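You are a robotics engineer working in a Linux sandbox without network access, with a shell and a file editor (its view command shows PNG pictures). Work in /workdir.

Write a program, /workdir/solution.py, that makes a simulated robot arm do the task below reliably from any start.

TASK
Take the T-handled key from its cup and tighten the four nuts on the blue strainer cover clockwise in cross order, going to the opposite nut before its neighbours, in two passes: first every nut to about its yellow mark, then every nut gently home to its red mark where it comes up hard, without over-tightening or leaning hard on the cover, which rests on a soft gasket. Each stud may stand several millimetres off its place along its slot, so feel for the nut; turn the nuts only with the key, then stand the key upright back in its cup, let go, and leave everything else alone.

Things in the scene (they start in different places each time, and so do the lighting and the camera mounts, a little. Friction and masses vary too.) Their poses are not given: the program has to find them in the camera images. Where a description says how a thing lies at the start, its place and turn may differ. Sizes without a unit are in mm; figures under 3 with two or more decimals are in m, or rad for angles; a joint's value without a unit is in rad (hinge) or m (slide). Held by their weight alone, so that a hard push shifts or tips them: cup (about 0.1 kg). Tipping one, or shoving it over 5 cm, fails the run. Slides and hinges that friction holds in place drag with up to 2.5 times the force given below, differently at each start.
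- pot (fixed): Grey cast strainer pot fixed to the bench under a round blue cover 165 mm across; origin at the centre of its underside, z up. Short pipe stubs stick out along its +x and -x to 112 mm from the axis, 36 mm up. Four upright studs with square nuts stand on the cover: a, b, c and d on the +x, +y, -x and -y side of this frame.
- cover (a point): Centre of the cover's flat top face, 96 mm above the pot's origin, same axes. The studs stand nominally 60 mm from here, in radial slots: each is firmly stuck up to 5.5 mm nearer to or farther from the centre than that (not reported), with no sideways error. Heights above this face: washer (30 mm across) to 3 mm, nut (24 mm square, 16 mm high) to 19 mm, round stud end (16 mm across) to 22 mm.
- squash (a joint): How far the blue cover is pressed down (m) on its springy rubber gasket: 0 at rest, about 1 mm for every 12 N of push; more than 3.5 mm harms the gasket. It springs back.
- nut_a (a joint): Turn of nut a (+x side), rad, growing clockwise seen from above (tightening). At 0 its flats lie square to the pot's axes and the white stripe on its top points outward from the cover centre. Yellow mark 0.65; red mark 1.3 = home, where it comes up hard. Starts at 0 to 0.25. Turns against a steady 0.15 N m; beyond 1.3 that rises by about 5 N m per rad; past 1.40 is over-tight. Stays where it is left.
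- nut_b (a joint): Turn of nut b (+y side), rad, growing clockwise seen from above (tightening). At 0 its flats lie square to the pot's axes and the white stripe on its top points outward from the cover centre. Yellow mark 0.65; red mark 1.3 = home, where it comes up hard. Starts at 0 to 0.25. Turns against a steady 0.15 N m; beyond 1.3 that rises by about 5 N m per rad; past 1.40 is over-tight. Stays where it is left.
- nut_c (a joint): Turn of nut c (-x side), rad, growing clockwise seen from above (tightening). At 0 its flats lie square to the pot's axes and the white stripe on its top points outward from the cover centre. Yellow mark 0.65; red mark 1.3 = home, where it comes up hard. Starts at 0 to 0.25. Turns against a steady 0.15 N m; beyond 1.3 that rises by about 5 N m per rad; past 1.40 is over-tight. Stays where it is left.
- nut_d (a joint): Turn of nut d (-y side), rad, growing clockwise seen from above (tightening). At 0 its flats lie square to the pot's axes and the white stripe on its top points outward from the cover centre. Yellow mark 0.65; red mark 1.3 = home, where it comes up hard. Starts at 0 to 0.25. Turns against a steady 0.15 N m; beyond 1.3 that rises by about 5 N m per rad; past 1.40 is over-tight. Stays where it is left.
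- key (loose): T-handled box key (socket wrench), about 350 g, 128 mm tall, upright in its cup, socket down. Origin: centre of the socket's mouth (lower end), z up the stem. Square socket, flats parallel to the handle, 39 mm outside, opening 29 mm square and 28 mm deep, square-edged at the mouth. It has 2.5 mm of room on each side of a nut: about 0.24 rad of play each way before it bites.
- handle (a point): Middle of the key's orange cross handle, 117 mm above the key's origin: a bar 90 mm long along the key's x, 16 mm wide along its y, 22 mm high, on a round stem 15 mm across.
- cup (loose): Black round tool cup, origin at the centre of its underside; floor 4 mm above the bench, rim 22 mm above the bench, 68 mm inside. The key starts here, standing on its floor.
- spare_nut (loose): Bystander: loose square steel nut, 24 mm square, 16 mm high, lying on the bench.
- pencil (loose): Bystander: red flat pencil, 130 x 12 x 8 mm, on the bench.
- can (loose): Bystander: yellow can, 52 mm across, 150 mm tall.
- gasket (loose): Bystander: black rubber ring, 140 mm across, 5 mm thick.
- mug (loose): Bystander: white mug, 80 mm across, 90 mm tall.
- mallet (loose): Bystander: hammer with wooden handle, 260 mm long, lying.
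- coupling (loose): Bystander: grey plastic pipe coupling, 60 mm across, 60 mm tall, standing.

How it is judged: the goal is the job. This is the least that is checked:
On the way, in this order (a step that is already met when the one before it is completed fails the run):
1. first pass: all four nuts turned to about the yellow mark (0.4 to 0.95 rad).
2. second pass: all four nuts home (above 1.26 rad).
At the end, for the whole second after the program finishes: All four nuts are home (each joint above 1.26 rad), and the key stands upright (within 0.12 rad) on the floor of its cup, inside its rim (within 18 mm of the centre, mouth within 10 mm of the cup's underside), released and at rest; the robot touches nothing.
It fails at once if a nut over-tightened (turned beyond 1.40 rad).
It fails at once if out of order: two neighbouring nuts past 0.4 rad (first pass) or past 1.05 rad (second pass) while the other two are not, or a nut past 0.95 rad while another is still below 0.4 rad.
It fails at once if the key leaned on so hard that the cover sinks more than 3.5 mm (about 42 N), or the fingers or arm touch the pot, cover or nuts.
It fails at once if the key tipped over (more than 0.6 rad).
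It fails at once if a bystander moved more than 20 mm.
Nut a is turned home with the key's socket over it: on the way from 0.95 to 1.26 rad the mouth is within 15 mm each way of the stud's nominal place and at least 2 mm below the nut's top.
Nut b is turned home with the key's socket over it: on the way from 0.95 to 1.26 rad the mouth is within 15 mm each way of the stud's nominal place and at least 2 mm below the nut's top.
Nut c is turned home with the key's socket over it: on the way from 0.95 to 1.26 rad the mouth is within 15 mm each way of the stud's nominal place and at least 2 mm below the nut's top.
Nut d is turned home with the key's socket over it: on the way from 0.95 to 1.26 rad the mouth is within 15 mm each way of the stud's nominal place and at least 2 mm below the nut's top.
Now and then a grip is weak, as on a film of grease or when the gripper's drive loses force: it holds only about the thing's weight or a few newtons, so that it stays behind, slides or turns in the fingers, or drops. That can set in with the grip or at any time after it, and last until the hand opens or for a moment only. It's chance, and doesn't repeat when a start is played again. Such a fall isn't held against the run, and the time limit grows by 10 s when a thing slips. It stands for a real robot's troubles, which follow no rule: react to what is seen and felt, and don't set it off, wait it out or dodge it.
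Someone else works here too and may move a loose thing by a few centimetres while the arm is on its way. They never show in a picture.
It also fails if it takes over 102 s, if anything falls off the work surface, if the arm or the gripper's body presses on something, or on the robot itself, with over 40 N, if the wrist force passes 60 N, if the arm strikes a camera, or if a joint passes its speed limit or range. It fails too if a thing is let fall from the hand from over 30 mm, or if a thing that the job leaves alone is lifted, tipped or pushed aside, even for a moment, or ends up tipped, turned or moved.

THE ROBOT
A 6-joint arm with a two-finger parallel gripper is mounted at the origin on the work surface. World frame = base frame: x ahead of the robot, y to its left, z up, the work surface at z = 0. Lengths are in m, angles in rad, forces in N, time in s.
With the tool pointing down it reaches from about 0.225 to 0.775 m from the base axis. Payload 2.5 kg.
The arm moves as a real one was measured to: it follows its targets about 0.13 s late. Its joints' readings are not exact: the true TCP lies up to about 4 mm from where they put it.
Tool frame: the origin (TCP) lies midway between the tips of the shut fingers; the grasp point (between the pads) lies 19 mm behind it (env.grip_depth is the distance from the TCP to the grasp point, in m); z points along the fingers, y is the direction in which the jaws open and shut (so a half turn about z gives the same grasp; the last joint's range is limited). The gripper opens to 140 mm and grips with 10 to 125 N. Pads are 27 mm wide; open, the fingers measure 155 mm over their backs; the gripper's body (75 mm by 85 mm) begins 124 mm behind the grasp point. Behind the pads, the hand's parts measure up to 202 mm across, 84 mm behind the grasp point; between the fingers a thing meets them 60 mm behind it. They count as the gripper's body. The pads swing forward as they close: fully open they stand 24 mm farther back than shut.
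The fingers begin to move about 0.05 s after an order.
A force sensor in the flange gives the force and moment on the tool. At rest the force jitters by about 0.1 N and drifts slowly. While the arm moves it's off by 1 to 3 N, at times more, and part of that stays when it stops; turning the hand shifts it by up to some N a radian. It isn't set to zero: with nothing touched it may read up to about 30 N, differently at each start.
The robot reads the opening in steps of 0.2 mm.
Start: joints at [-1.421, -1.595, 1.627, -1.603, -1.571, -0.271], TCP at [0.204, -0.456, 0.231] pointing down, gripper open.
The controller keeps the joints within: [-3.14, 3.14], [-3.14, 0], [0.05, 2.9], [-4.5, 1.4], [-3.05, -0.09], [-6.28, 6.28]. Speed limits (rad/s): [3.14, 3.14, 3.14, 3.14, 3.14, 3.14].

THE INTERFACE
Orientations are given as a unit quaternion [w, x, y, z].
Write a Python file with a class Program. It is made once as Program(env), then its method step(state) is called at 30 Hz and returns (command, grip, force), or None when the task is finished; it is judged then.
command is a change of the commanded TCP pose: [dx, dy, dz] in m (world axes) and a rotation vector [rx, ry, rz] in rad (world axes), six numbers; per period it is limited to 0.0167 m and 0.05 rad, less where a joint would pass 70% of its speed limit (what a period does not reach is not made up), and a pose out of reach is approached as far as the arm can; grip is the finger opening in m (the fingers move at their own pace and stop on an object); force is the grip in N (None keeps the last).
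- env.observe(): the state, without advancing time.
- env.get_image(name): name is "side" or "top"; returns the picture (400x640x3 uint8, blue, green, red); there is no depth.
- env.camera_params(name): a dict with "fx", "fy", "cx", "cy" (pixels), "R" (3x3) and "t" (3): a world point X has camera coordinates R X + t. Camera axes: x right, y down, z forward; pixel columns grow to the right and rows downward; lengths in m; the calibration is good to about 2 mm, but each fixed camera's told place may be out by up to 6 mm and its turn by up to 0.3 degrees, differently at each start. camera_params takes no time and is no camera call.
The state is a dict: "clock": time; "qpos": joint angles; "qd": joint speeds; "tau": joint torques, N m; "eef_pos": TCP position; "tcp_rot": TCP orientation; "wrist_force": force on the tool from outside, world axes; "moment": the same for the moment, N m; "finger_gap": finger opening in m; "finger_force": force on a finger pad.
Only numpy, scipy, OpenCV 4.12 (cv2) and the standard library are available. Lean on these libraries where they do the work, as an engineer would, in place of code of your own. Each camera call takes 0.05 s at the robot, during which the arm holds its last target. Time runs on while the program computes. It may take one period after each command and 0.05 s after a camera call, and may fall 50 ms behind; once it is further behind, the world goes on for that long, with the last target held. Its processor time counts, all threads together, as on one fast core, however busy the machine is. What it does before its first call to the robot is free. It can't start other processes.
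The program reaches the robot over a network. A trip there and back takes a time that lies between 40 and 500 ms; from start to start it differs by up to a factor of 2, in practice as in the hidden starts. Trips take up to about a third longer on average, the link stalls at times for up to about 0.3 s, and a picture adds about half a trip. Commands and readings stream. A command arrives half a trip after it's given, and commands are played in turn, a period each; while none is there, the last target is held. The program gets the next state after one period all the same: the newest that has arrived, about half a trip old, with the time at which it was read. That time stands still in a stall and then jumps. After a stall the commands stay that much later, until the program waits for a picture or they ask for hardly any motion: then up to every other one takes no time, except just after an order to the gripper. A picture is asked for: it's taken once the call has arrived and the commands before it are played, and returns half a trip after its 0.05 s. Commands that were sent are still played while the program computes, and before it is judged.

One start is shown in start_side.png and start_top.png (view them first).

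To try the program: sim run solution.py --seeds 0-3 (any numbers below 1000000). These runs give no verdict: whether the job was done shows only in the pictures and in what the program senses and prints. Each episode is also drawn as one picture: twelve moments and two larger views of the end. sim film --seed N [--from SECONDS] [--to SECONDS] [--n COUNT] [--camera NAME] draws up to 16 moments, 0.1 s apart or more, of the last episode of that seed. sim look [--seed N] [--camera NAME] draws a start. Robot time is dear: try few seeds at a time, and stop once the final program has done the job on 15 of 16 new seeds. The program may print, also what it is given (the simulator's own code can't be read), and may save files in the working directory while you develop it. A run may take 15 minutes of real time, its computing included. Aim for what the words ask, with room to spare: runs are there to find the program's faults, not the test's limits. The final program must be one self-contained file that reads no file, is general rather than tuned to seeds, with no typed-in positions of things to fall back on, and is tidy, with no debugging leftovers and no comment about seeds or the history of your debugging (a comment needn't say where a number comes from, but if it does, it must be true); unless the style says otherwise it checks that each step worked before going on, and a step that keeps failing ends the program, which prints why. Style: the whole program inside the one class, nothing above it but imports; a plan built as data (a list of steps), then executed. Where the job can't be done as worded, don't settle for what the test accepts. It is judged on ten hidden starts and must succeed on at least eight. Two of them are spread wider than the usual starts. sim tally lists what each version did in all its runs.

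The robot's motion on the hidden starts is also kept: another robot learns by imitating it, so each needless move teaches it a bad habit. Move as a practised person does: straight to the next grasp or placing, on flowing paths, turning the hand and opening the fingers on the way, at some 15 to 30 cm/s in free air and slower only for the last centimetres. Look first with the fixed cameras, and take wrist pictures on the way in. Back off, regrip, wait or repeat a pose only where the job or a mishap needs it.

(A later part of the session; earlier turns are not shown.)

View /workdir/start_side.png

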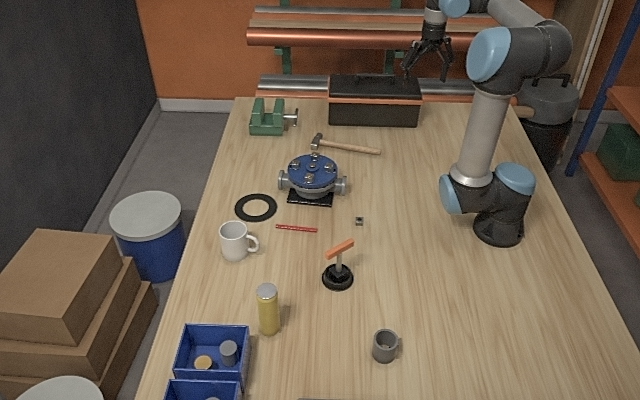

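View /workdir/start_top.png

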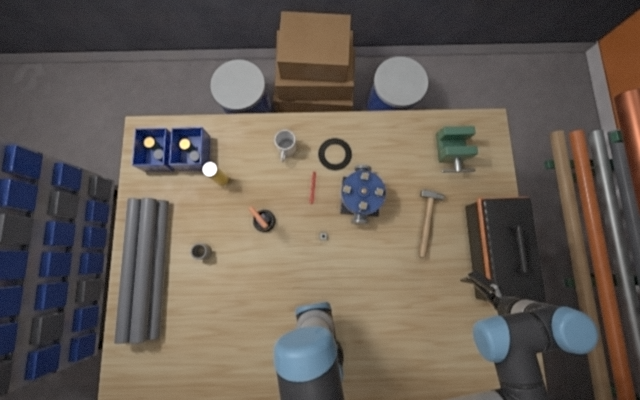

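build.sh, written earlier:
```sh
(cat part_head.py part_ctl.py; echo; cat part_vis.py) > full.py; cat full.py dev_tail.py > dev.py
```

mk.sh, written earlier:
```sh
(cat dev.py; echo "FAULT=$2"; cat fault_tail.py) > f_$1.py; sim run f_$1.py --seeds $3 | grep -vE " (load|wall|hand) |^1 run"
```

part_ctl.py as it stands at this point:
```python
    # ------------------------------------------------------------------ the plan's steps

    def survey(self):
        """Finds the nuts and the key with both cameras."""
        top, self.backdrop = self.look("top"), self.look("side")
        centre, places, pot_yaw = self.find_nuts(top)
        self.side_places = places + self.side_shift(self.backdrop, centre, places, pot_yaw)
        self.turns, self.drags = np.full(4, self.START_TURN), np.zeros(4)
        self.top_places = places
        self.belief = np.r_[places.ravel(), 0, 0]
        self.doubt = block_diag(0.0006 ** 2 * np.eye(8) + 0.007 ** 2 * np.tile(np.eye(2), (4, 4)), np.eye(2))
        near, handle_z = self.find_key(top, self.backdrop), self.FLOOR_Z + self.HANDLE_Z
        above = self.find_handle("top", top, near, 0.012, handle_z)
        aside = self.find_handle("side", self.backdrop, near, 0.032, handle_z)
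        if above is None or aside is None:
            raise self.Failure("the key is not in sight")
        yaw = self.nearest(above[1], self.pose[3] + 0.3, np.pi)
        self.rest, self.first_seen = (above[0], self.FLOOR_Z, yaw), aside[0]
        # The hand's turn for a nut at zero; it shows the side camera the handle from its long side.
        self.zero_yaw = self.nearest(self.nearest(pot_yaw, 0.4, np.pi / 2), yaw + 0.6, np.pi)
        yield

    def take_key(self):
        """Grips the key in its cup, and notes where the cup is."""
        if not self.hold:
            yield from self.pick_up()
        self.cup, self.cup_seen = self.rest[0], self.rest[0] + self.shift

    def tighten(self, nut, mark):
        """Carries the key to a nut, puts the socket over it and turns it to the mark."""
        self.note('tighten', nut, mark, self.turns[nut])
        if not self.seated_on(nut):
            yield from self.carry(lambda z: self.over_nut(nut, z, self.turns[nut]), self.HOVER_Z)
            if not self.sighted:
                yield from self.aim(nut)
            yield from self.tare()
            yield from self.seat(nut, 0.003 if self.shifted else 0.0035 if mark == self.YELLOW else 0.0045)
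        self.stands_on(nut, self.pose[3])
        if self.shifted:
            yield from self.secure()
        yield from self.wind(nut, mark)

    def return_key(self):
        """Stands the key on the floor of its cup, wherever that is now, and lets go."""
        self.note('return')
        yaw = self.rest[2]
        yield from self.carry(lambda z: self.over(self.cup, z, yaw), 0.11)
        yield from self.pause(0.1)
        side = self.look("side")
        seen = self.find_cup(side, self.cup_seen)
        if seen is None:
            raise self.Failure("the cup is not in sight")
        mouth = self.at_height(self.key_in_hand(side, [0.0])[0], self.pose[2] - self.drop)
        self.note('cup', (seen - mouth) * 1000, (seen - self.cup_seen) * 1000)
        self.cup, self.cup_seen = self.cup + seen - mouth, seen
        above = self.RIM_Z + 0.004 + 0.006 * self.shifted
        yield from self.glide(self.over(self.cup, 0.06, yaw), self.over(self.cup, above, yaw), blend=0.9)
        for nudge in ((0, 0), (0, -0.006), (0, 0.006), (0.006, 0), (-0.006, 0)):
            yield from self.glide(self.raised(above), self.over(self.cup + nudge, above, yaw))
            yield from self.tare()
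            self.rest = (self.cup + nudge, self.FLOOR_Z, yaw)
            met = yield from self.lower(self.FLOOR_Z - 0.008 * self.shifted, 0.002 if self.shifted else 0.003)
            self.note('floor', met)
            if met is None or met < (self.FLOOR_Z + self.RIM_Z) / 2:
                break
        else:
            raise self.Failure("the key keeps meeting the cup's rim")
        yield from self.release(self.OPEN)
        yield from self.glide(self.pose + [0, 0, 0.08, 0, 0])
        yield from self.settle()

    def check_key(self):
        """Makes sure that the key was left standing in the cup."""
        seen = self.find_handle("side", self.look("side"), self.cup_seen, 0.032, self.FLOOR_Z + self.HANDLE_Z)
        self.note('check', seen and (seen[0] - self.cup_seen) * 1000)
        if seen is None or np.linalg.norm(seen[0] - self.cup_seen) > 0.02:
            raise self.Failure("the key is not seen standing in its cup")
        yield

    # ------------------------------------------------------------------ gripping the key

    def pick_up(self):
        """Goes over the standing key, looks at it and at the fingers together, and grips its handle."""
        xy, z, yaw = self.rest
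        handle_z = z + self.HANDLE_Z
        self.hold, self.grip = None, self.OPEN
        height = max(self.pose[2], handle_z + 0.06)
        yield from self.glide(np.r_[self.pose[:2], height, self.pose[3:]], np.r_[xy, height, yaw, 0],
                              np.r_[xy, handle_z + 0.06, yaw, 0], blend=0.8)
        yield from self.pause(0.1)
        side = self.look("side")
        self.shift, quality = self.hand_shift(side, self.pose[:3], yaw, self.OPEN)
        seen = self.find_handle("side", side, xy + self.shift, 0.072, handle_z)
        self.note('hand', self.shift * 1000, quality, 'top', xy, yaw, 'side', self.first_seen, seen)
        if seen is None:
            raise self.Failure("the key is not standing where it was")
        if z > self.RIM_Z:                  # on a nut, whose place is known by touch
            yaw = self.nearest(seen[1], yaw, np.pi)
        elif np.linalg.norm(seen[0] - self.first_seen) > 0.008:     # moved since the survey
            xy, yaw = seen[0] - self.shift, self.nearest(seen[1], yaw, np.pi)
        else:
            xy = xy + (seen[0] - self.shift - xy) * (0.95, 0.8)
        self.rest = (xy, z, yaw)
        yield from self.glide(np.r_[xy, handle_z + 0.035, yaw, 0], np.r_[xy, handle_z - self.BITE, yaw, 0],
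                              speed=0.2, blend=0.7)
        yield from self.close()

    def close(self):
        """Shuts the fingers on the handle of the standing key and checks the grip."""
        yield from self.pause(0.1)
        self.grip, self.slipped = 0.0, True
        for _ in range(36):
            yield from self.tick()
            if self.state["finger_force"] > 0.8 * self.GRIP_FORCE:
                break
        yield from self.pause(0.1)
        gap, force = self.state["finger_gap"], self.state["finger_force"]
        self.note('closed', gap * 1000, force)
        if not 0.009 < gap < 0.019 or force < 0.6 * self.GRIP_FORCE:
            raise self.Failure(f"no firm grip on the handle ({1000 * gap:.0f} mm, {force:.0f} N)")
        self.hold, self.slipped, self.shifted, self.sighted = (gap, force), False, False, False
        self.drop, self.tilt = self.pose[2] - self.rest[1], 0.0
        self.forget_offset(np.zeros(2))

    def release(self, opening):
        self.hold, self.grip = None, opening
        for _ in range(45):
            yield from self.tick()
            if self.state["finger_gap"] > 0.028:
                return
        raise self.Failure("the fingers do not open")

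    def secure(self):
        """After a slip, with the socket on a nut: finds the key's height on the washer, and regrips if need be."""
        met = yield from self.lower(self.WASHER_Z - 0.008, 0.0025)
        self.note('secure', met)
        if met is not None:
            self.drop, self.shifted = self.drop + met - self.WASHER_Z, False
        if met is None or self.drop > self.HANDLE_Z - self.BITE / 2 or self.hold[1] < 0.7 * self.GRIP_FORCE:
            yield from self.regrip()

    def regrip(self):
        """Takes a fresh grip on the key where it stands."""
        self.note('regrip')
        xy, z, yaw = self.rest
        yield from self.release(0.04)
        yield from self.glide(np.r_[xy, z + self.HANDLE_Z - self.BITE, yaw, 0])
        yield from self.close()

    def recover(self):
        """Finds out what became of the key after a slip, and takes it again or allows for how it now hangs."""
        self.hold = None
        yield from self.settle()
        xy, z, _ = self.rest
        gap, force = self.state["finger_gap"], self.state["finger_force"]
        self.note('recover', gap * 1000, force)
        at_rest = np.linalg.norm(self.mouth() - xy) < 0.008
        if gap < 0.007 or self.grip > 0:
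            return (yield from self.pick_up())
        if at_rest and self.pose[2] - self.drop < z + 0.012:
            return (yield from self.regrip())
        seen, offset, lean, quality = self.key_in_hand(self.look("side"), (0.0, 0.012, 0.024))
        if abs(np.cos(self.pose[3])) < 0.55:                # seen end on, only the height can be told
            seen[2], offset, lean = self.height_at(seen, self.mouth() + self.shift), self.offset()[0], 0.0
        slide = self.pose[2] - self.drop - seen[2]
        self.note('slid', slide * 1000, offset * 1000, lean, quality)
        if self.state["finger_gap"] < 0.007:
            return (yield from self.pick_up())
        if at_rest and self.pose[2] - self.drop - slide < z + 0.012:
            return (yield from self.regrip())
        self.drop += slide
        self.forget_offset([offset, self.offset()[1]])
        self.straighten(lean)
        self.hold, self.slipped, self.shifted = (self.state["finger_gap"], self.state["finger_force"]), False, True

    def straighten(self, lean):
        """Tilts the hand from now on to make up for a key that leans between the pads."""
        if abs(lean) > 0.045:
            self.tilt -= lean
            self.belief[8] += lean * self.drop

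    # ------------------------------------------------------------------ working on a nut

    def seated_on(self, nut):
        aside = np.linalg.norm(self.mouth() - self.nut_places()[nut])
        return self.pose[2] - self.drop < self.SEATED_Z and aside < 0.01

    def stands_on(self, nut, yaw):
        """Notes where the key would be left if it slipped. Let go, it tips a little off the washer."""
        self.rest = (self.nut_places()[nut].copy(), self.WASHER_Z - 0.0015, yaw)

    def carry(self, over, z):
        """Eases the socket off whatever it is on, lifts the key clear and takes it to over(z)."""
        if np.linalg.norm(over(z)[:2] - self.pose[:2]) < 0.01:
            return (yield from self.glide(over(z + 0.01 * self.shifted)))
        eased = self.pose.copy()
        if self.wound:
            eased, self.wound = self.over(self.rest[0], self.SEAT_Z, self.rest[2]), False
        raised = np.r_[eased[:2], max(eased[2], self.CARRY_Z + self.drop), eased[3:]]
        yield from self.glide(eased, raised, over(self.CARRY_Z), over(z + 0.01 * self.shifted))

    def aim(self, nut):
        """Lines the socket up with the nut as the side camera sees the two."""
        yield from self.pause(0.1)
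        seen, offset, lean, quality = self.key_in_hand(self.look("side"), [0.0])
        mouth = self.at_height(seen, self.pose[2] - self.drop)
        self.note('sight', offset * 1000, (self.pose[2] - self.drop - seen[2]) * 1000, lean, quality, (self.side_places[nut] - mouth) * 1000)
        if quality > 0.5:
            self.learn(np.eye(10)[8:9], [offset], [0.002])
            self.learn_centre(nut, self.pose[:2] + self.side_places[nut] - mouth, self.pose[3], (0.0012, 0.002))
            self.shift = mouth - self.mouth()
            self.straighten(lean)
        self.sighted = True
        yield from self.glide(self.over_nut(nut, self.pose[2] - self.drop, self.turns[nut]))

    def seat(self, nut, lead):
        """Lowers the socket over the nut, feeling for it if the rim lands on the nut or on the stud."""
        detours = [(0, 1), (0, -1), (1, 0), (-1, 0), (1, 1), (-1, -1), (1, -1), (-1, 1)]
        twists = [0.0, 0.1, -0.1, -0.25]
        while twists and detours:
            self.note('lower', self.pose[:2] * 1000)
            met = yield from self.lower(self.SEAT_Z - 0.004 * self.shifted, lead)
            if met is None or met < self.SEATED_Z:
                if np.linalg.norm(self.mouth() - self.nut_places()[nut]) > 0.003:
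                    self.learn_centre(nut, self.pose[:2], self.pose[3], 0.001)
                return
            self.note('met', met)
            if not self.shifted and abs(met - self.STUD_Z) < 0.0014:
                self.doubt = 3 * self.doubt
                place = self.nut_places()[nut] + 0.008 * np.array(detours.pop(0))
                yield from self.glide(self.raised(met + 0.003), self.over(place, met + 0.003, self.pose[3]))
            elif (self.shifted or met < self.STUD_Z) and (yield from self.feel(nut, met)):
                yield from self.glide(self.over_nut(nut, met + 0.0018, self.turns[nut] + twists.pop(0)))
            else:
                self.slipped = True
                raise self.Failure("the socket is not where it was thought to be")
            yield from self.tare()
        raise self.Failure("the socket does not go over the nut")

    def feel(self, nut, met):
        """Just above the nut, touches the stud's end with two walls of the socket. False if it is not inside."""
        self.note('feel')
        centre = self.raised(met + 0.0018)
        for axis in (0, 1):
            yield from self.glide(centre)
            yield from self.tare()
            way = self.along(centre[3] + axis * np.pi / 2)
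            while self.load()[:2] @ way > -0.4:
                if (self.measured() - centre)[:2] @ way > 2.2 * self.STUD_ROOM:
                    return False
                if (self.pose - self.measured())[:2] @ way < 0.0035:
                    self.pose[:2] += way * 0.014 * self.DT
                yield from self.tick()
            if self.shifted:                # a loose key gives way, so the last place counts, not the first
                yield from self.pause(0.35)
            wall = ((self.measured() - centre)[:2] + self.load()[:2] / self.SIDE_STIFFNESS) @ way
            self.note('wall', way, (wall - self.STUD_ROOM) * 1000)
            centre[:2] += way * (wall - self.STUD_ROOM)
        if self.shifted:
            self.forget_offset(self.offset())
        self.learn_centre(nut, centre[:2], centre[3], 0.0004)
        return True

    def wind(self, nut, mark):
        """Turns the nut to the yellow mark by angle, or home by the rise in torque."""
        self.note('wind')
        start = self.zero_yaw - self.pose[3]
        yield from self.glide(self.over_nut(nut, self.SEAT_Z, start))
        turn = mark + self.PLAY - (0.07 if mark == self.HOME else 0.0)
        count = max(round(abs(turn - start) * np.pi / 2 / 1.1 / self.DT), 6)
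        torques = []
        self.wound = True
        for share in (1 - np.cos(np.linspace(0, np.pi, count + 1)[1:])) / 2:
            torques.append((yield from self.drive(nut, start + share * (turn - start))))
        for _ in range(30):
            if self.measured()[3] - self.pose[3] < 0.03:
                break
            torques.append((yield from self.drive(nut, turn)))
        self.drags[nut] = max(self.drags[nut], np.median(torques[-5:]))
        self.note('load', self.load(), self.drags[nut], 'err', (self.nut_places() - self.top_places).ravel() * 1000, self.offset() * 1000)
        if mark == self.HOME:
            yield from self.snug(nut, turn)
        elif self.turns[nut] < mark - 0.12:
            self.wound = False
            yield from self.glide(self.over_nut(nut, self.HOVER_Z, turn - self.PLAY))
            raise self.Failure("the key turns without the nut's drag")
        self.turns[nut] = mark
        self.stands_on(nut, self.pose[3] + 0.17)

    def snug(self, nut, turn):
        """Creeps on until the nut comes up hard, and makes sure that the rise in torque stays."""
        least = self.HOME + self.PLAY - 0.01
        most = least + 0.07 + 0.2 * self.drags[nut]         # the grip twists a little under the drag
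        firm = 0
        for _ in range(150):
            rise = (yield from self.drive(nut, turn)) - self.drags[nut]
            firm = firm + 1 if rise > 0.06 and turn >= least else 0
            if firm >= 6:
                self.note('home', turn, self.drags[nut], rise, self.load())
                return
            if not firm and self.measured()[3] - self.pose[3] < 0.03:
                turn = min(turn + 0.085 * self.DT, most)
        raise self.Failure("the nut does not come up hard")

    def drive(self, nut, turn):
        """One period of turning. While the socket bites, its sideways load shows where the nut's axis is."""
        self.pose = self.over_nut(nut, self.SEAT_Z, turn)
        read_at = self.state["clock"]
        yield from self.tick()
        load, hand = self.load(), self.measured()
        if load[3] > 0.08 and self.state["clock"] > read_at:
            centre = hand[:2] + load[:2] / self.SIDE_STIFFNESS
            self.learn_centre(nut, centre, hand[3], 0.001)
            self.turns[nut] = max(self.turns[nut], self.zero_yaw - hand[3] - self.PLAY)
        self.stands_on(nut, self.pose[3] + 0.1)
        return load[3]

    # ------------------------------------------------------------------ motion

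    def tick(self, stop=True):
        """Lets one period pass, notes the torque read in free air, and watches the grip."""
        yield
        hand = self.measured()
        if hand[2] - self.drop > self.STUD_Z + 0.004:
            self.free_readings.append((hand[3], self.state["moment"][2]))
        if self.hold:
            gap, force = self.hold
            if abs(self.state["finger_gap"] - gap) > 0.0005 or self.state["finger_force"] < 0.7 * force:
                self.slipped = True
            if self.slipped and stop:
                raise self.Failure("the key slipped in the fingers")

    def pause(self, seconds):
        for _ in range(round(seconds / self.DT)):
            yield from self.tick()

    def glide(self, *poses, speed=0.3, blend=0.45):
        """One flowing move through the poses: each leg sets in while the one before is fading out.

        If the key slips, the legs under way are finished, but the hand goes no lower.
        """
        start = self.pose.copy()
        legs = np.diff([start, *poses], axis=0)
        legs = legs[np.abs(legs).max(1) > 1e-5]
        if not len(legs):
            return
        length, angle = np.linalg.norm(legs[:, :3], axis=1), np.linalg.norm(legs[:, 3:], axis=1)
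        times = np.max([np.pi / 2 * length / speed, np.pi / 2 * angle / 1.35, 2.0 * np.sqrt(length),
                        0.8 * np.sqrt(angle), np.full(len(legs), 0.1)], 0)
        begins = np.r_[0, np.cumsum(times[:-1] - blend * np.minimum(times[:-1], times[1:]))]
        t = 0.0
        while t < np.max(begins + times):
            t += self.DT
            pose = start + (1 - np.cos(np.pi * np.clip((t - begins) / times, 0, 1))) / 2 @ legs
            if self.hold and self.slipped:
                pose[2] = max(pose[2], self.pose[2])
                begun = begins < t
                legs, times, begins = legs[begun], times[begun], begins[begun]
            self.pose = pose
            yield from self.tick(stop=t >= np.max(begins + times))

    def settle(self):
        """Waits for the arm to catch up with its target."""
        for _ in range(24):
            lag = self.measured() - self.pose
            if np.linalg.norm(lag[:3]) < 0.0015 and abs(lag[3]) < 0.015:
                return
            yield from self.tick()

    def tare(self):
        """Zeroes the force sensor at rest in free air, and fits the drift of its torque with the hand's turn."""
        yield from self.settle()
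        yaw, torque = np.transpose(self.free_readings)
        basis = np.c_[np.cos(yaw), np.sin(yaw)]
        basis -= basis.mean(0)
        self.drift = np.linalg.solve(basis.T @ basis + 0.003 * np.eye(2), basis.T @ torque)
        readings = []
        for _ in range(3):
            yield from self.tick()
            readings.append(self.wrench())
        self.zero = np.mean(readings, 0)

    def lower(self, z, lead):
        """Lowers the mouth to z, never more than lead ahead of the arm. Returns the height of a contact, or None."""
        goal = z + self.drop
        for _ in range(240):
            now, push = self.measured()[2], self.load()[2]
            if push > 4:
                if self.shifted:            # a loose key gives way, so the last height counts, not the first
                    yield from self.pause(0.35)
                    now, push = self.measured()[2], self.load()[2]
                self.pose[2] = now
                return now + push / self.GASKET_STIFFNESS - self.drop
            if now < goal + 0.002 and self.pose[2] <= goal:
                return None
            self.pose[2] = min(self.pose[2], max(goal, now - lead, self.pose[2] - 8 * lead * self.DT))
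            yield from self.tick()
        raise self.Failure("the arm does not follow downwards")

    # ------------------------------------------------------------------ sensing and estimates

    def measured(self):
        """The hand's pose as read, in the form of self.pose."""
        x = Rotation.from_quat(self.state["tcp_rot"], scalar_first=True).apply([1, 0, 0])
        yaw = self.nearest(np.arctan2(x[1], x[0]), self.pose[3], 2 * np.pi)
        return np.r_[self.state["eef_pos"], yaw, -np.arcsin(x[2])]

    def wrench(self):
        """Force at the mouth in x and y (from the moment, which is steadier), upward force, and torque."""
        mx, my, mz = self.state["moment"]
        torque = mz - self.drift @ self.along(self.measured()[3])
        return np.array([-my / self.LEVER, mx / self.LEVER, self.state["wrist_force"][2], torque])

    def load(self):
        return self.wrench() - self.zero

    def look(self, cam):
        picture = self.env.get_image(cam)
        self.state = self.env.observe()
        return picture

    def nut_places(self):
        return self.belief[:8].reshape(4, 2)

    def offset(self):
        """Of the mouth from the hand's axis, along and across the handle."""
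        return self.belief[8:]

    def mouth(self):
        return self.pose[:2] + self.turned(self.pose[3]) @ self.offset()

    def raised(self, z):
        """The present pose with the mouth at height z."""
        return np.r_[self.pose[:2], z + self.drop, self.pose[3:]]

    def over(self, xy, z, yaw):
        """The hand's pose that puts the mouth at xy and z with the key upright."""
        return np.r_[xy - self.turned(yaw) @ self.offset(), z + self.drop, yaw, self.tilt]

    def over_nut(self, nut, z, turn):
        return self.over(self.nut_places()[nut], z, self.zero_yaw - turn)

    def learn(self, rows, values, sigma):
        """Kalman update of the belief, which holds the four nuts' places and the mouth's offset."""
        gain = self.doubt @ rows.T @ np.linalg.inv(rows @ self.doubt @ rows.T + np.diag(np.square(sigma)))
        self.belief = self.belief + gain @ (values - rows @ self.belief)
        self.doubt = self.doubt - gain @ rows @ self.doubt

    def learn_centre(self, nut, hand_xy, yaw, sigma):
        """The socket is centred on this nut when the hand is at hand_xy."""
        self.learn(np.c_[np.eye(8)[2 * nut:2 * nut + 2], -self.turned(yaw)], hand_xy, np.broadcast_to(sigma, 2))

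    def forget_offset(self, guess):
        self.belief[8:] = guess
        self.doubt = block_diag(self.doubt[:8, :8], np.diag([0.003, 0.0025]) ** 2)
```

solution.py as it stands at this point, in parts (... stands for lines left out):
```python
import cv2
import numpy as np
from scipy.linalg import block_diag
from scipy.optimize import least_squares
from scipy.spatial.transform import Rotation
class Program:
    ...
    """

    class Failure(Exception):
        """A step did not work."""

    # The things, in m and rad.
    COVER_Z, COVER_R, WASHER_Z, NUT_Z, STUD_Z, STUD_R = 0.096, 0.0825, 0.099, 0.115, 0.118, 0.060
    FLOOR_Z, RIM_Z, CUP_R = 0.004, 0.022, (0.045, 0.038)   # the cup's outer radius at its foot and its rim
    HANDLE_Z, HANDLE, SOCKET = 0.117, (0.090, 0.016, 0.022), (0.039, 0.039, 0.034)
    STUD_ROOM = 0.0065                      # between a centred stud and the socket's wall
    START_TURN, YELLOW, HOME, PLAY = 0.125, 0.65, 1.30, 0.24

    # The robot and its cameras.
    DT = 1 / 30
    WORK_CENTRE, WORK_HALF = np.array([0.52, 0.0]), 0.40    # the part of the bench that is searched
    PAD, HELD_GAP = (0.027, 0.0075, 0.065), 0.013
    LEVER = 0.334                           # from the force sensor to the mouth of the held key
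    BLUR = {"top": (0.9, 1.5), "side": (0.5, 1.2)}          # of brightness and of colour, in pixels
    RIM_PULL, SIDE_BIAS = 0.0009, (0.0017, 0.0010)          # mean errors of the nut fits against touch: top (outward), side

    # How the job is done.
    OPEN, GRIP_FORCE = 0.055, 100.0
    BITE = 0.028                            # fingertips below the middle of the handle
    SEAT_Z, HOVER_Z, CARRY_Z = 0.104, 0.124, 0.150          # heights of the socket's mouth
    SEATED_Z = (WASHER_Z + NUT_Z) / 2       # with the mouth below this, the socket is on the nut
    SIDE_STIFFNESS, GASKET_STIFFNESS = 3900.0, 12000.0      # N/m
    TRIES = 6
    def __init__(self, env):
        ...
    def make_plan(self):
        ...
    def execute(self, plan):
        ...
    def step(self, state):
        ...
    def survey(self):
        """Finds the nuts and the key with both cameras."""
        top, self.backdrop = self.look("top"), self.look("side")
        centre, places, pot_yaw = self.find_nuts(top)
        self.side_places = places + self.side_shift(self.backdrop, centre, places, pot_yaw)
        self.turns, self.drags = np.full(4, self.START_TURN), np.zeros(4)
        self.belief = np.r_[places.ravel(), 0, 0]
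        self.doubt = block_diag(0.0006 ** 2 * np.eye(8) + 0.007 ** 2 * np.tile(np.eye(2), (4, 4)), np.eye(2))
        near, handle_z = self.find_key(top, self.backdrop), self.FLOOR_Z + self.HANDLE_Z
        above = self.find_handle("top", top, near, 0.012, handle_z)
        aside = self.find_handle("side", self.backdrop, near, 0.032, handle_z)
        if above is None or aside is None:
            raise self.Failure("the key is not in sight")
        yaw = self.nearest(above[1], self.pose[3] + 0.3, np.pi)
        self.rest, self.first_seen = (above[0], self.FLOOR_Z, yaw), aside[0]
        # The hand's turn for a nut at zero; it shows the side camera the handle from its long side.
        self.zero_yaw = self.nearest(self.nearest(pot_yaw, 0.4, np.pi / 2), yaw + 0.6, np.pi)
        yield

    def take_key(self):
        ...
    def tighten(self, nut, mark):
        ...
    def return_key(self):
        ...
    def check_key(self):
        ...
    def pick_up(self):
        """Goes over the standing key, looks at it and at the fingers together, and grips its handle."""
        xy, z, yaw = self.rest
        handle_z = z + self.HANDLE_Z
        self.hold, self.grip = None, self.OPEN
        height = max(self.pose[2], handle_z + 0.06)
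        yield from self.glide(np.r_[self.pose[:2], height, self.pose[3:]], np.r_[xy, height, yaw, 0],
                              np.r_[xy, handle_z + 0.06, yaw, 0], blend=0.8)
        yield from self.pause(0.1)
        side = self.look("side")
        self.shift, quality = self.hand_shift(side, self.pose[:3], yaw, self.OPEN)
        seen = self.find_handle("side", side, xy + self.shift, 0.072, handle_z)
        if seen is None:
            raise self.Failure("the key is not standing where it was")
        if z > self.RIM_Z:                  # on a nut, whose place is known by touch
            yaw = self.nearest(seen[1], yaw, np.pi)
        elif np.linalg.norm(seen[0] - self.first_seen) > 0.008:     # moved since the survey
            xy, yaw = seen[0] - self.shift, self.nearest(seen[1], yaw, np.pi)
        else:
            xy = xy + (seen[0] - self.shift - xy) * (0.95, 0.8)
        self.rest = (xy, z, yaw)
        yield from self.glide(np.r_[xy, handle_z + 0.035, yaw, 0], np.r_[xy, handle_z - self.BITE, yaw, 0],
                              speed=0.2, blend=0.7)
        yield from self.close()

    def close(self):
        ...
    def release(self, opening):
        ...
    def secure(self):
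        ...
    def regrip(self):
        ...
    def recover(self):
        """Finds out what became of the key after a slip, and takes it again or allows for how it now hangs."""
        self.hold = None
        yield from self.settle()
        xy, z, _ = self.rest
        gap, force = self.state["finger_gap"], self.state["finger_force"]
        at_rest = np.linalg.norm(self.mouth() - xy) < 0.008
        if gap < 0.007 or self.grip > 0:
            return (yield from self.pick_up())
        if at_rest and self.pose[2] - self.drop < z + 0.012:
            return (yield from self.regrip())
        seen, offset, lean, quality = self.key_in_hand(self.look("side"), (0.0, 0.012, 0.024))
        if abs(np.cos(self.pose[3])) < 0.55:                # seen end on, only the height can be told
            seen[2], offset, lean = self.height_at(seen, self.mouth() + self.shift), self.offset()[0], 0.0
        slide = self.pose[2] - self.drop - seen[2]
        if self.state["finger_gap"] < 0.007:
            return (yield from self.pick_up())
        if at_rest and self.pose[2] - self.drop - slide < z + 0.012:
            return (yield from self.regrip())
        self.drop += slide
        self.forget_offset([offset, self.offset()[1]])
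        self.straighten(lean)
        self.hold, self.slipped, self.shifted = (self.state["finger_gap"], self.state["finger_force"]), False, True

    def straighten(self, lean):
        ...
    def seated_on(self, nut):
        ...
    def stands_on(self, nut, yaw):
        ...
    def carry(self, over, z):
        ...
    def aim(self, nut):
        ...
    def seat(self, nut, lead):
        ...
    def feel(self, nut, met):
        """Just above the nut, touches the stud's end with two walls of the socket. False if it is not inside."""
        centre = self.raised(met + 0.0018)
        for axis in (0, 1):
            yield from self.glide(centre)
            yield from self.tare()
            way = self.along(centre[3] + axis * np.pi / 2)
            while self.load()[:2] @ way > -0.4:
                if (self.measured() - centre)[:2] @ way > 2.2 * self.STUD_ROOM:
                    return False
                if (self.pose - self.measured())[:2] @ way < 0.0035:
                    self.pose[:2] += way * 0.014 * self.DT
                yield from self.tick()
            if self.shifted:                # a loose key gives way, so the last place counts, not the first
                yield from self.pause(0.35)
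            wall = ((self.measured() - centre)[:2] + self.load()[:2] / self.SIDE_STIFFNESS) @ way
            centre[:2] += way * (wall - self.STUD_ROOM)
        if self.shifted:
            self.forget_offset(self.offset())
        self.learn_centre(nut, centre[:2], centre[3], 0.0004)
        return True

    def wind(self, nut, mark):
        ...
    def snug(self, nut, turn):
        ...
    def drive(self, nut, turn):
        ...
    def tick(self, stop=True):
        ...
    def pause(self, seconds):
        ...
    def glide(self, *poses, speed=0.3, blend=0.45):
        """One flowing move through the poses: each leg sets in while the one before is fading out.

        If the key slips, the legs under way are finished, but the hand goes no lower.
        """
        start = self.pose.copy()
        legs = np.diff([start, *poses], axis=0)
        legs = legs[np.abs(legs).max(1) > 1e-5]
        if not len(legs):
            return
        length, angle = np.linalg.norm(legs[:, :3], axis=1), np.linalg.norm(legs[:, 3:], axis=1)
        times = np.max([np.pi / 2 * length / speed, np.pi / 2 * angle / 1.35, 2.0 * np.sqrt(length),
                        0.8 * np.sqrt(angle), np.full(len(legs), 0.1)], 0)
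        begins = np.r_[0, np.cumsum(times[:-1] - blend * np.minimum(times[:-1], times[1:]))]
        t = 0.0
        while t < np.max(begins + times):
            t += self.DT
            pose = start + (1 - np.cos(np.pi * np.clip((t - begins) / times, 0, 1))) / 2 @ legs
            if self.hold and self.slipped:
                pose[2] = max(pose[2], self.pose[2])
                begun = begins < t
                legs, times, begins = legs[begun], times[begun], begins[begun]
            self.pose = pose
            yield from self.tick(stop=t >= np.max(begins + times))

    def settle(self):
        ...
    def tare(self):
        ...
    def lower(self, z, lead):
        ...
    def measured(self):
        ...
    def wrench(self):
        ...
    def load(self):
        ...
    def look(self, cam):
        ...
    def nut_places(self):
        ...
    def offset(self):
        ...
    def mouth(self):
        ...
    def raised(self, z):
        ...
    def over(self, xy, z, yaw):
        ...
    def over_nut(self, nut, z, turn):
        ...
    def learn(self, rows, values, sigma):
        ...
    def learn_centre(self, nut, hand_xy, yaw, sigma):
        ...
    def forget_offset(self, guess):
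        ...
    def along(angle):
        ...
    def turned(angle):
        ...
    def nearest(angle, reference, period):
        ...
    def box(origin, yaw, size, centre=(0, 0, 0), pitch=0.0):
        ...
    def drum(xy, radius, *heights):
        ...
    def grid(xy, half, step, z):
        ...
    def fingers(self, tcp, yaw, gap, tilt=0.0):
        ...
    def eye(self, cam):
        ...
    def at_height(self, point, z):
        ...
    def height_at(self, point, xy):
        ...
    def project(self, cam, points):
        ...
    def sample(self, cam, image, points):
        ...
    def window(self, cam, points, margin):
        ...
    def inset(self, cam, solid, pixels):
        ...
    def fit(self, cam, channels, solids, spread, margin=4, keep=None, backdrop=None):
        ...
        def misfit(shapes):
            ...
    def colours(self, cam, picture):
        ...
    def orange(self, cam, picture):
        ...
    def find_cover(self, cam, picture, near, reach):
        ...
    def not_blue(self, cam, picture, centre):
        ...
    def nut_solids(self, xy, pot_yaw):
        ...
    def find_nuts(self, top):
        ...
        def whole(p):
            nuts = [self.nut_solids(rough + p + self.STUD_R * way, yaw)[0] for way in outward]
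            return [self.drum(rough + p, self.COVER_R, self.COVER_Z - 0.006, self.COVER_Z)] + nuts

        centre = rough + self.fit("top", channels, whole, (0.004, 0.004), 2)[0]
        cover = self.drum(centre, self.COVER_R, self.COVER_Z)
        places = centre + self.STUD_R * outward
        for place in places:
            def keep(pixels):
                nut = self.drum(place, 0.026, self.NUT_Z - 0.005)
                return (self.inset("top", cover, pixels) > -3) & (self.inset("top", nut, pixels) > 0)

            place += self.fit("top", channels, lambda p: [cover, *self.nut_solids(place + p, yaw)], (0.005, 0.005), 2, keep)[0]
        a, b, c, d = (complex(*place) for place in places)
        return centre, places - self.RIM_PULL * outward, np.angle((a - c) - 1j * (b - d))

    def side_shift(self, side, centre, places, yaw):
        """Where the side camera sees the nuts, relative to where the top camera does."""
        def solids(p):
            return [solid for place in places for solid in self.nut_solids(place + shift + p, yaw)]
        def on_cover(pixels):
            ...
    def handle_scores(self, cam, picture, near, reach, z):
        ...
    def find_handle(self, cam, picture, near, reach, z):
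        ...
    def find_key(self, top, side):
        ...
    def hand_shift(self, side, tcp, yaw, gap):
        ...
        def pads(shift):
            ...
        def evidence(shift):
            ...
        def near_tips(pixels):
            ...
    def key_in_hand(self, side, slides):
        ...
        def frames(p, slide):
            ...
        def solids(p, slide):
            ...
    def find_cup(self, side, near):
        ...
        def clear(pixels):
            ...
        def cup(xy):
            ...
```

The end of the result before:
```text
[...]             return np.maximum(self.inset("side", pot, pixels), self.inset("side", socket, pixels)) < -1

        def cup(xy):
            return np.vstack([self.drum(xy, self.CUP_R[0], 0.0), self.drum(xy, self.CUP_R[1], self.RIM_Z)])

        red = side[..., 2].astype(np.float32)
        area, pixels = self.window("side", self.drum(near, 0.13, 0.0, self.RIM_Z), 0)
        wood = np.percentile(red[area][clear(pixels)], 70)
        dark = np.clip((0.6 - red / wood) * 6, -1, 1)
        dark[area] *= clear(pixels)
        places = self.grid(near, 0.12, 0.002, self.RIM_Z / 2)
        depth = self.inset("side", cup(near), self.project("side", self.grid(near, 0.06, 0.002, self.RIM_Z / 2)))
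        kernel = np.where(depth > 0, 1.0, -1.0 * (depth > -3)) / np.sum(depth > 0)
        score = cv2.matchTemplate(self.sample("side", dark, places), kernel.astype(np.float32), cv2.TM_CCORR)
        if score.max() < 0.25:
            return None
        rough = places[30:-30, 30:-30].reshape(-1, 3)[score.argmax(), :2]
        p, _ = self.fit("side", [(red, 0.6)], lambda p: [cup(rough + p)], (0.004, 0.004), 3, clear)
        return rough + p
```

```bash
cd /workdir; python3 - <<'E'
def rep(a,b):
    global s
    assert s.count(a)==1,(s.count(a),a); s=s.replace(a,b)
s=open('part_vis.py').read()
rep('''            place += self.fit("top", channels, lambda p: [cover, *self.nut_solids(place + p, yaw)], (0.005, 0.005), 2, keep)[0]
''','''            place += self.fit("top", channels, lambda p: [cover, *self.nut_solids(place + p, yaw)],
                              (0.005, 0.005), 2, keep)[0]
''')
open('part_vis.py','w').write(s)
s=open('part_head.py').read()
rep("    RIM_PULL, SIDE_BIAS = 0.0009, (0.0017, 0.0010)          # mean errors of the nut fits against touch: top (outward), side\n",
"    RIM_PULL = 0.0009                       # the top camera's fit puts a nut this much too far out\n    SIDE_BIAS = (0.0017, 0.0010)            # mean error of the side camera's fit of the nuts\n")
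rep("    FLOOR_Z, RIM_Z, CUP_R = 0.004, 0.022, (0.045, 0.038)   #","    FLOOR_Z, RIM_Z, CUP_R = 0.004, 0.022, (0.045, 0.038)    #")
open('part_head.py','w').write(s)
s=open('part_ctl.py').read()
rep('''        else:
            xy = xy + (seen[0] - self.shift - xy) * (0.95, 0.8)
''','''        else:                               # the better the fingers were seen, the more the side camera counts
            xy = xy + np.clip(seen[0] - self.shift - xy, -0.014, 0.014) * np.clip(2.5 * quality - 0.7, 0, (0.95, 0.8))
''')
rep("np.pi / 2 * angle / 1.35","np.pi / 2 * angle / 1.2")
rep("seen, offset, lean, quality = self.key_in_hand(self.look(\"side\"), (0.0, 0.012, 0.024))","seen, offset, lean, _ = self.key_in_hand(self.look(\"side\"), (0.0, 0.012, 0.024))")
rep("offset * 1000, lean, quality)\n        if self.state","offset * 1000, lean)\n        if self.state")
rep('''        self.turns, self.drags = np.full(4, self.START_TURN), np.zeros(4)
''','''        self.turns, self.drags = np.full(4, self.START_TURN), np.zeros(4)       # of each nut: rad, N m
''')
rep('''        self.doubt = block_diag(0.0006''','''        # The nuts are known well relative to each other, but all share the camera's error.
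        self.doubt = block_diag(0.0006''')
rep('''        """Just above the nut, touches''','''        """Just above the nut, touches''')
open('part_ctl.py','w').write(s)
E
sh build.sh; awk 'length>120{print FILENAME":"NR}' solution.py
cat > cap2.py <<'E'
import pickle
class Program:
    def __init__(s, env):
        d={n:env.get_image(n) for n in('top','side')};d['c']={n:env.camera_params(n) for n in('top','side')}
        pickle.dump(d,open('data2/%d.pkl'%(abs(d['c']['top']['t'][0])*1e8%1e6),'wb'))
    def step(s,st): return None
E
mkdir -p data2; sim run cap2.py --seeds 100-135 | grep -c ": ran"
cat > g9.py <<'E'
from full import *
import pickle,glob
np.set_printoptions(precision=1,suppress=True,linewidth=220)
v=Program.__new__(Program);o=[];mt=cv2.matchTemplate;S=[]
def spy(*a): r=mt(*a);S.append(r.max());return r
cv2.matchTemplate=spy
for f in sorted(glob.glob('data2/*.pkl')):
    d=pickle.load(open(f,'rb'));v.cams=d['c'];top,side=d['top'],d['side'];S.clear()
    try:
        c,E,y=v.find_nuts(top);sh=v.side_shift(side,c,E,y);cs=S[:2]
        k=v.find_key(top,side);S.clear();a=v.find_handle('top',top,k,.012,.121);s1=max(S);S.clear();b=v.find_handle('side',side,k,.032,.121);s2=max(S)
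        sk=np.angle(complex(*(E[0]-E[2]))/complex(*(E[1]-E[3]))*1j)*60
        print(f[6:12].ljust(7),'cover %.2f %.2f key %.2f %.2f'%(*cs,s1,s2),'pot',c*100,'%.2f'%y,'key',a[0]*100,'r',np.linalg.norm(E-c,axis=1)*1000-60,'skew %.1f'%sk,'dshift',(sh-(b[0]-a[0]))*1000,'dyaw %.2f'%(v.nearest(b[1],a[1],np.pi)-a[1]))
    except Exception as e: print(f,'FAIL',repr(e),S[:2])
E
python3 g9.py
cat > t_move.py <<'E'
Dev=Program
class Program(Dev):
    def survey(s):
        yield from super().survey()
        d=np.array([.03,-.025]);s.rest=(s.rest[0]+d,s.rest[1],s.rest[2]+.2);s.first_seen=s.first_seen+d
        s.side_places=s.side_places+[.003,.008]
    def take_key(s):
        yield from super().take_key()
        d=np.array([-.03,.03]);s.cup=s.cup+d;s.cup_seen=s.cup_seen+d
E
cat dev.py t_move.py > f_m.py; sim run f_m.py --seeds 19-20 | grep -vE " load "; sh mk.sh h "('open','load',6,6)" 21
```

```text
36
109968  cover 0.76 0.76 key 0.72 0.82 pot [ 49.9 -20.5] 0.24 key [42.9 26.5] r [-3.9  2.3  0.6 -2.5] skew 0.4 dshift [-2.6  0.9] dyaw 0.07
14062.  cover 0.77 0.80 key 0.74 0.81 pot [47.2 21.2] 0.12 key [ 45.7 -31.7] r [-0.4  1.8  0.6 -4.9] skew -0.2 dshift [-1.4 -7. ] dyaw -0.10
174164  cover 0.77 0.72 key 0.73 0.83 pot [ 59.  -19.2] 0.51 key [45.4 15.2] r [ 6.1  0.9  0.1 -1.2] skew -0.3 dshift [-2.4  5. ] dyaw -0.02
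181814  cover 0.80 0.73 key 0.73 0.61 pot [ 59.9 -10.9] 0.44 key [53.3 21.3] r [ 2.2 -2.3 -1.8  8.3] skew 0.3 dshift [ 0.6 -8.4] dyaw -0.04
19071.  cover 0.69 0.72 key 0.72 0.46 pot [ 46.6 -14.3] 0.09 key [63.2  3.6] r [ 0.5 -8.8  0.5  0.5] skew 0.3 dshift [-0.1 -8.2] dyaw -0.01
209780  cover 0.71 0.80 key 0.73 0.74 pot [58.5 14.1] 0.02 key [ 54.6 -19.4] r [ 2.5 -2.4 -6.8 -0.3] skew 0.8 dshift [-2.3  1.5] dyaw 0.01
22189.  cover 0.79 0.80 key 0.73 0.82 pot [55.4 15.2] -0.14 key [ 51.2 -13. ] r [ 1.5  4.1 -3.7  0.3] skew 0.2 dshift [-1.8 -0.2] dyaw -0.02
256126  cover 0.79 0.75 key 0.75 0.79 pot [ 49.2 -20.6] -0.36 key [63.6 12.4] r [1.9 3.5 0.8 5.4] skew 0.0 dshift [-1.5  6.2] dyaw -0.01
276606  cover 0.78 0.65 key 0.64 0.79 pot [ 51.7 -21.6] -0.11 key [53.4  6.8] r [ 1.1 -5.2  0.9  0. ] skew 0.2 dshift [-3.8  0.6] dyaw -0.03
285462  cover 0.78 0.76 key 0.73 0.80 pot [ 55.2 -23.9] -0.45 key [46.6 24.9] r [-1.2 -0.9 -2.8  2.8] skew 0.0 dshift [-1.5 -0.3] dyaw -0.05
329780  cover 0.73 0.78 key 0.70 0.81 pot [46.6 21.5] -0.21 key [ 62.4 -27.5] r [-0.1  6.   0.3  2.7] skew -0.0 dshift [-3.4 -1.4] dyaw 0.00
338565  cover 0.76 0.77 key 0.68 0.87 pot [ 57.4 -13.2] -0.02 key [63.2 15.5] r [-1.3  2.7 -1.9 -3.6] skew 0.5 dshift [-4.7 -0.3] dyaw 0.04
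367876  cover 0.77 0.79 key 0.61 0.81 pot [ 55.3 -12. ] 0.06 key [46.1 24.3] r [-4.1 -2.2 -5.8  6.9] skew -0.5 dshift [-1.6  3.5] dyaw 0.02
403624  cover 0.80 0.69 key 0.70 0.78 pot [64.3 -3. ] 0.31 key [61.9 21. ] r [ 3.9 -7.2 -6.3  7.4] skew -0.4 dshift [-0.2  4.7] dyaw 0.03
444362  cover 0.74 0.79 key 0.66 0.80 pot [50.8  7.7] 0.11 key [ 60.3 -13.8] r [ 3.3 -2.6  3.4  3.2] skew 0.0 dshift [-2.   0.8] dyaw -0.01
481938  cover 0.78 0.76 key 0.66 0.80 pot [60.2  9.5] -0.42 key [54.4 -7.4] r [-3.5  5.1  2.  -4.4] skew 0.5 dshift [-0.4 -0.3] dyaw -0.03
491474  cover 0.77 0.80 key 0.76 0.82 pot [45.3 26.1] -0.22 key [ 50.8 -13.8] r [ 1.3  3.5  1.2 -1.2] skew 0.6 dshift [-2.8  1.2] dyaw 0.02
516673  cover 0.78 0.76 key 0.74 0.79 pot [ 54.4 -27.5] -0.05 key [60.3  9.8] r [-1.5 -2.6 -0.   3.8] skew -0.2 dshift [-1.7  4.1] dyaw -0.08
519919  cover 0.77 0.80 key 0.68 0.79 pot [45.9 23.5] -0.79 key [ 48.8 -14.2] r [-2.7  1.7 -1.8  1.1] skew -0.1 dshift [-0.7  2.9] dyaw 0.03
526959  cover 0.81 0.77 key 0.67 0.84 pot [41.6 24.8] -0.04 key [ 45.2 -17. ] r [ 5.3  5.9  0.5 -6.7] skew 1.3 dshift [-2.1  2.9] dyaw -0.05
52819.  cover 0.81 0.77 key 0.62 0.83 pot [ 58.4 -23.9] 0.07 key [45.5 26.8] r [-0.9  3.5 -7.4  2.7] skew -0.4 dshift [-2.3 -0.3] dyaw 0.03
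544806  cover 0.78 0.78 key 0.61 0.78 pot [58.8  9.8] -0.29 key [ 58.5 -11.6] r [-2.2 -1.2  1.3  1.8] skew 0.2 dshift [-1.   3.7] dyaw 0.00
577115  cover 0.78 0.80 key 0.73 0.76 pot [53.2  1.8] 0.25 key [ 61.1 -20.4] r [-3.3 -5.8  2.5 -2.3] skew -0.3 dshift [-1.5  5.8] dyaw 0.04
586904  cover 0.77 0.81 key 0.74 0.80 pot [47.1 11.8] 0.07 key [ 41.5 -20.2] r [ 6.7 -0.4 -0.8 -2. ] skew -0.7 dshift [-1.7  3.2] dyaw 0.06
606328  cover 0.77 0.72 key 0.66 0.78 pot [53.6 10.3] -0.23 key [ 45.  -13.1] r [ 0.2  0.1 -6.7  3.4] skew -0.2 dshift [-3.6 -0.2] dyaw -0.06
682576  cover 0.78 0.74 key 0.65 0.84 pot [ 55.1 -24.9] 0.29 key [61.2  3.7] r [-1.7  2.6 -3.3  0.8] skew -0.8 dshift [-2.1  1.5] dyaw -0.00
799139  cover 0.77 0.64 key 0.65 0.74 pot [56.5  7. ] -0.61 key [ 51.5 -10. ] r [-1.7  2.6  0.2  3.4] skew -0.2 dshift [0.6 3.4] dyaw 0.00
841828  cover 0.79 0.78 key 0.65 0.76 pot [55.2  9.8] -0.28 key [43.9 -9.1] r [-3.8 -0.6 -2.4 -2.2] skew -0.2 dshift [-0.4  4.4] dyaw -0.02
880217  cover 0.78 0.80 key 0.64 0.80 pot [63.3 18.2] -0.05 key [ 52.3 -20.5] r [-0.8 -2.6  3.  -4.7] skew -0.4 dshift [-3.4  3.1] dyaw -0.05
922160  cover 0.80 0.80 key 0.77 0.82 pot [54.1 28.8] -0.07 key [ 61.6 -13.7] r [-1.5 -1.1  3.7 -2. ] skew 0.2 dshift [-0.1 -6.1] dyaw 0.05
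962122  cover 0.78 0.80 key 0.62 0.80 pot [46.9 14.8] -0.27 key [ 49.3 -15.2] r [-1.6  3.2 -6.  -0.4] skew 0.4 dshift [-4.9 -0.2] dyaw -0.06
963421  cover 0.79 0.80 key 0.77 0.83 pot [57.6 22.1] 0.63 key [ 60.6 -22.8] r [ 2.5 -0.6  1.5 -1.5] skew -0.1 dshift [ 2.6 -3. ] dyaw 0.02
977055  cover 0.79 0.76 key 0.71 0.80 pot [56.4  6.3] 0.02 key [ 49.9 -17.2] r [ 2.7  0.5 -6.3  5.3] skew -0.1 dshift [-2.9 -1.3] dyaw -0.02
977238  cover 0.80 0.77 key 0.64 0.75 pot [ 54.3 -20. ] 0.35 key [55.2 13.9] r [ 1.4 -0.4  0.4 -4.7] skew -0.7 dshift [ 0.2 -1.7] dyaw -0.06
980446  cover 0.78 0.76 key 0.69 0.70 pot [53.3 12.8] -0.19 key [ 59.4 -10.4] r [-1.9  1.9 -1.   1.3] skew 0.1 dshift [-1.8  4.1] dyaw 0.04
986051  cover 0.77 0.76 key 0.69 0.86 pot [ 52.8 -13.7] 0.09 key [43.4 18.6] r [-0.3  3.6  1.2 -6.3] skew -0.4 dshift [-1.6  0.5] dyaw 0.04
seed 19: ran (67.68 s, 0.44 s of it while the program computed)
  peaks (forces smoothed over 0.04 s; joint_speed as a share of its limit): {'wrist_N': 9.66, 'joint_speed': 0.52}
  printed:
    4.4 hand [ 8.005 -4.403] 0.7671 top [0.477 0.073] -0.1367 side [0.482 0.068] (array([0.452, 0.093]), np.float64(2.8356853940826805))
    5.8 closed 13.032 99.1258
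    8.4 sight 2.203 -1.393 0.0176 0.6671 [-7.308  3.945]
    9.7 met 0.1173
    10.7 met 0.1173
    12.1 met 0.1148
    13.1 wall [0.892 0.452] -4.3069
    14.4 wall [-0.452  0.892] -0.375
    38.0 home 1.623 0.3436 0.1945 [ 0.644 -0.581  0.559  0.538]
    44.7 home 1.6145 0.272 0.1816 [ 0.512 -0.596  0.772  0.454]
    51.2 home 1.6003 0.1736 0.1677 [ 0.587 -0.569 -0.093  0.341]
    58.1 home 1.623 0.3701 0.191 [ 0.511 -0.646  0.603  0.561]
    61.6 cup [ 28.362 -36.674] [ 29.37  -29.688]
    64.8 floor None
    66.2 check [0.103 1.643]
    done: four nuts home, key back in its cup
    logs/98779.pkl
seed 20: ran (70.31 s, 1.65 s of it while the program computed)
  peaks (forces smoothed over 0.04 s; joint_speed as a share of its limit): {'wrist_N': 26.31, 'joint_speed': 0.54}
  printed:
    4.2 hand [  6.837 -13.563] 0.6453 top [0.557 0.023] -1.2632 side [0.563 0.019] (array([0.533, 0.045]), np.float64(1.6740584383621246))
    5.5 closed 13.032 98.4751
    8.0 sight 7.6348 1.1236 -0.0061 0.7311 [-8.669 13.832]
    9.5 met 0.1153
    10.7 wall [ 0.965 -0.262] 0.6924
    11.4 wall [0.262 0.965] -6.4966
    12.2 met 0.1166
    13.5 wall [ 0.965 -0.262] 1.6751
    14.2 wall [0.262 0.965] -6.1824
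    15.0 met 0.1181
    15.9 met 0.1185
    16.9 met 0.1207
    tighten[0, 0.65]: the socket is not where it was thought to be
    16.9 recover 12.851 98.481
    17.1 slid 3.6953 1.6613 0.0446
    20.1 met 0.1103
    21.3 wall [ 0.965 -0.262] -1.7699
    22.3 wall [0.262 0.965] -3.9897
    24.5 secure 0.1001
    28.3 met 0.1172
    29.3 met 0.1172
    30.3 met 0.1196
    tighten[2, 0.65]: the socket is not where it was thought to be
    30.3 recover 12.489 98.2125
    30.6 slid 0.6521 3.7414 0.0245
    33.4 met 0.1151
    35.2 wall [ 0.965 -0.262] 5.2156
    36.4 wall [0.262 0.965] -3.7053
    37.5 met 0.1159
    38.5 wall [ 0.965 -0.262] -4.1907
    39.5 wall [0.262 0.965] -4.6559
    40.7 met 0.1167
    41.6 wall [ 0.934 -0.357] -4.6773
    42.7 wall [0.357 0.934] -5.3826
    44.5 met 0.1169
    46.1 wall [ 0.986 -0.165] -5.7222
    47.7 wall [0.165 0.986] -3.5068
    tighten[2, 0.65]: the socket does not go over the nut
    51.2 met 0.1213
    tighten[2, 0.65]: the socket is not where it was thought to be
    53.1 recover 12.127 98.7015
    53.3 slid 6.5146 4.2806 0.0105
    56.4 met 0.1143
    tighten[2, 0.65]: the socket is not where it was thought to be
    58.3 recover 12.127 98.703
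    58.5 slid -1.7638 2.1174 0.0152
    61.7 met 0.116
    tighten[2, 0.65]: the socket is not where it was thought to be
    63.6 recover 12.127 98.6995
    63.9 slid 0.3477 3.2802 0.0156
    67.2 met 0.1158
    tighten[2, 0.65]: the socket is not where it was thought to be
    stopped: this step keeps failing
    logs/85462.pkl
seed 19 drawn, picture: /workdir/pics/film_78_19.png
seed 20 drawn, picture: /workdir/pics/film_78_20.png
2 run
seed 21: ran (59.15 s, 0.59 s of it while the program computed)
  peaks (forces smoothed over 0.04 s; joint_speed as a share of its limit): {'wrist_N': 6.27, 'joint_speed': 0.48}
  printed:
    5.1 closed 13.032 97.8713
    7.6 sight 0.9774 2.31 -0.0104 0.7814 [ -7.262 -11.001]
    30.2 home 1.606 0.2811 0.1929 [ 0.46  -0.162  0.076  0.474]
    INJECT ('open', 'load', 6, 6) 34.9417
    tighten[2, 1.3]: the key slipped in the fingers
    35.2 recover 20.996 0.0638
    35.2 regrip
    36.2 closed 13.032 98.4449
    38.5 home 1.6003 0.2347 0.1711 [ 0.56   0.052 -0.675  0.406]
    40.5 sight 2.1927 3.6836 -0.0672 0.7387 [-0.17   0.617]
    45.2 home 1.5975 0.2015 0.2 [ 0.626 -0.186  0.203  0.401]
    51.5 home 1.6117 0.3273 0.1794 [ 0.501 -0.066  0.126  0.507]
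    53.6 cup [2.819 0.65 ] [ 0.258 -1.122]
    56.4 floor None
    57.7 check [2.316 0.673]
    done: four nuts home, key back in its cup
    logs/19143.pkl
seed 21 drawn, picture: /workdir/pics/film_79_21.png
```

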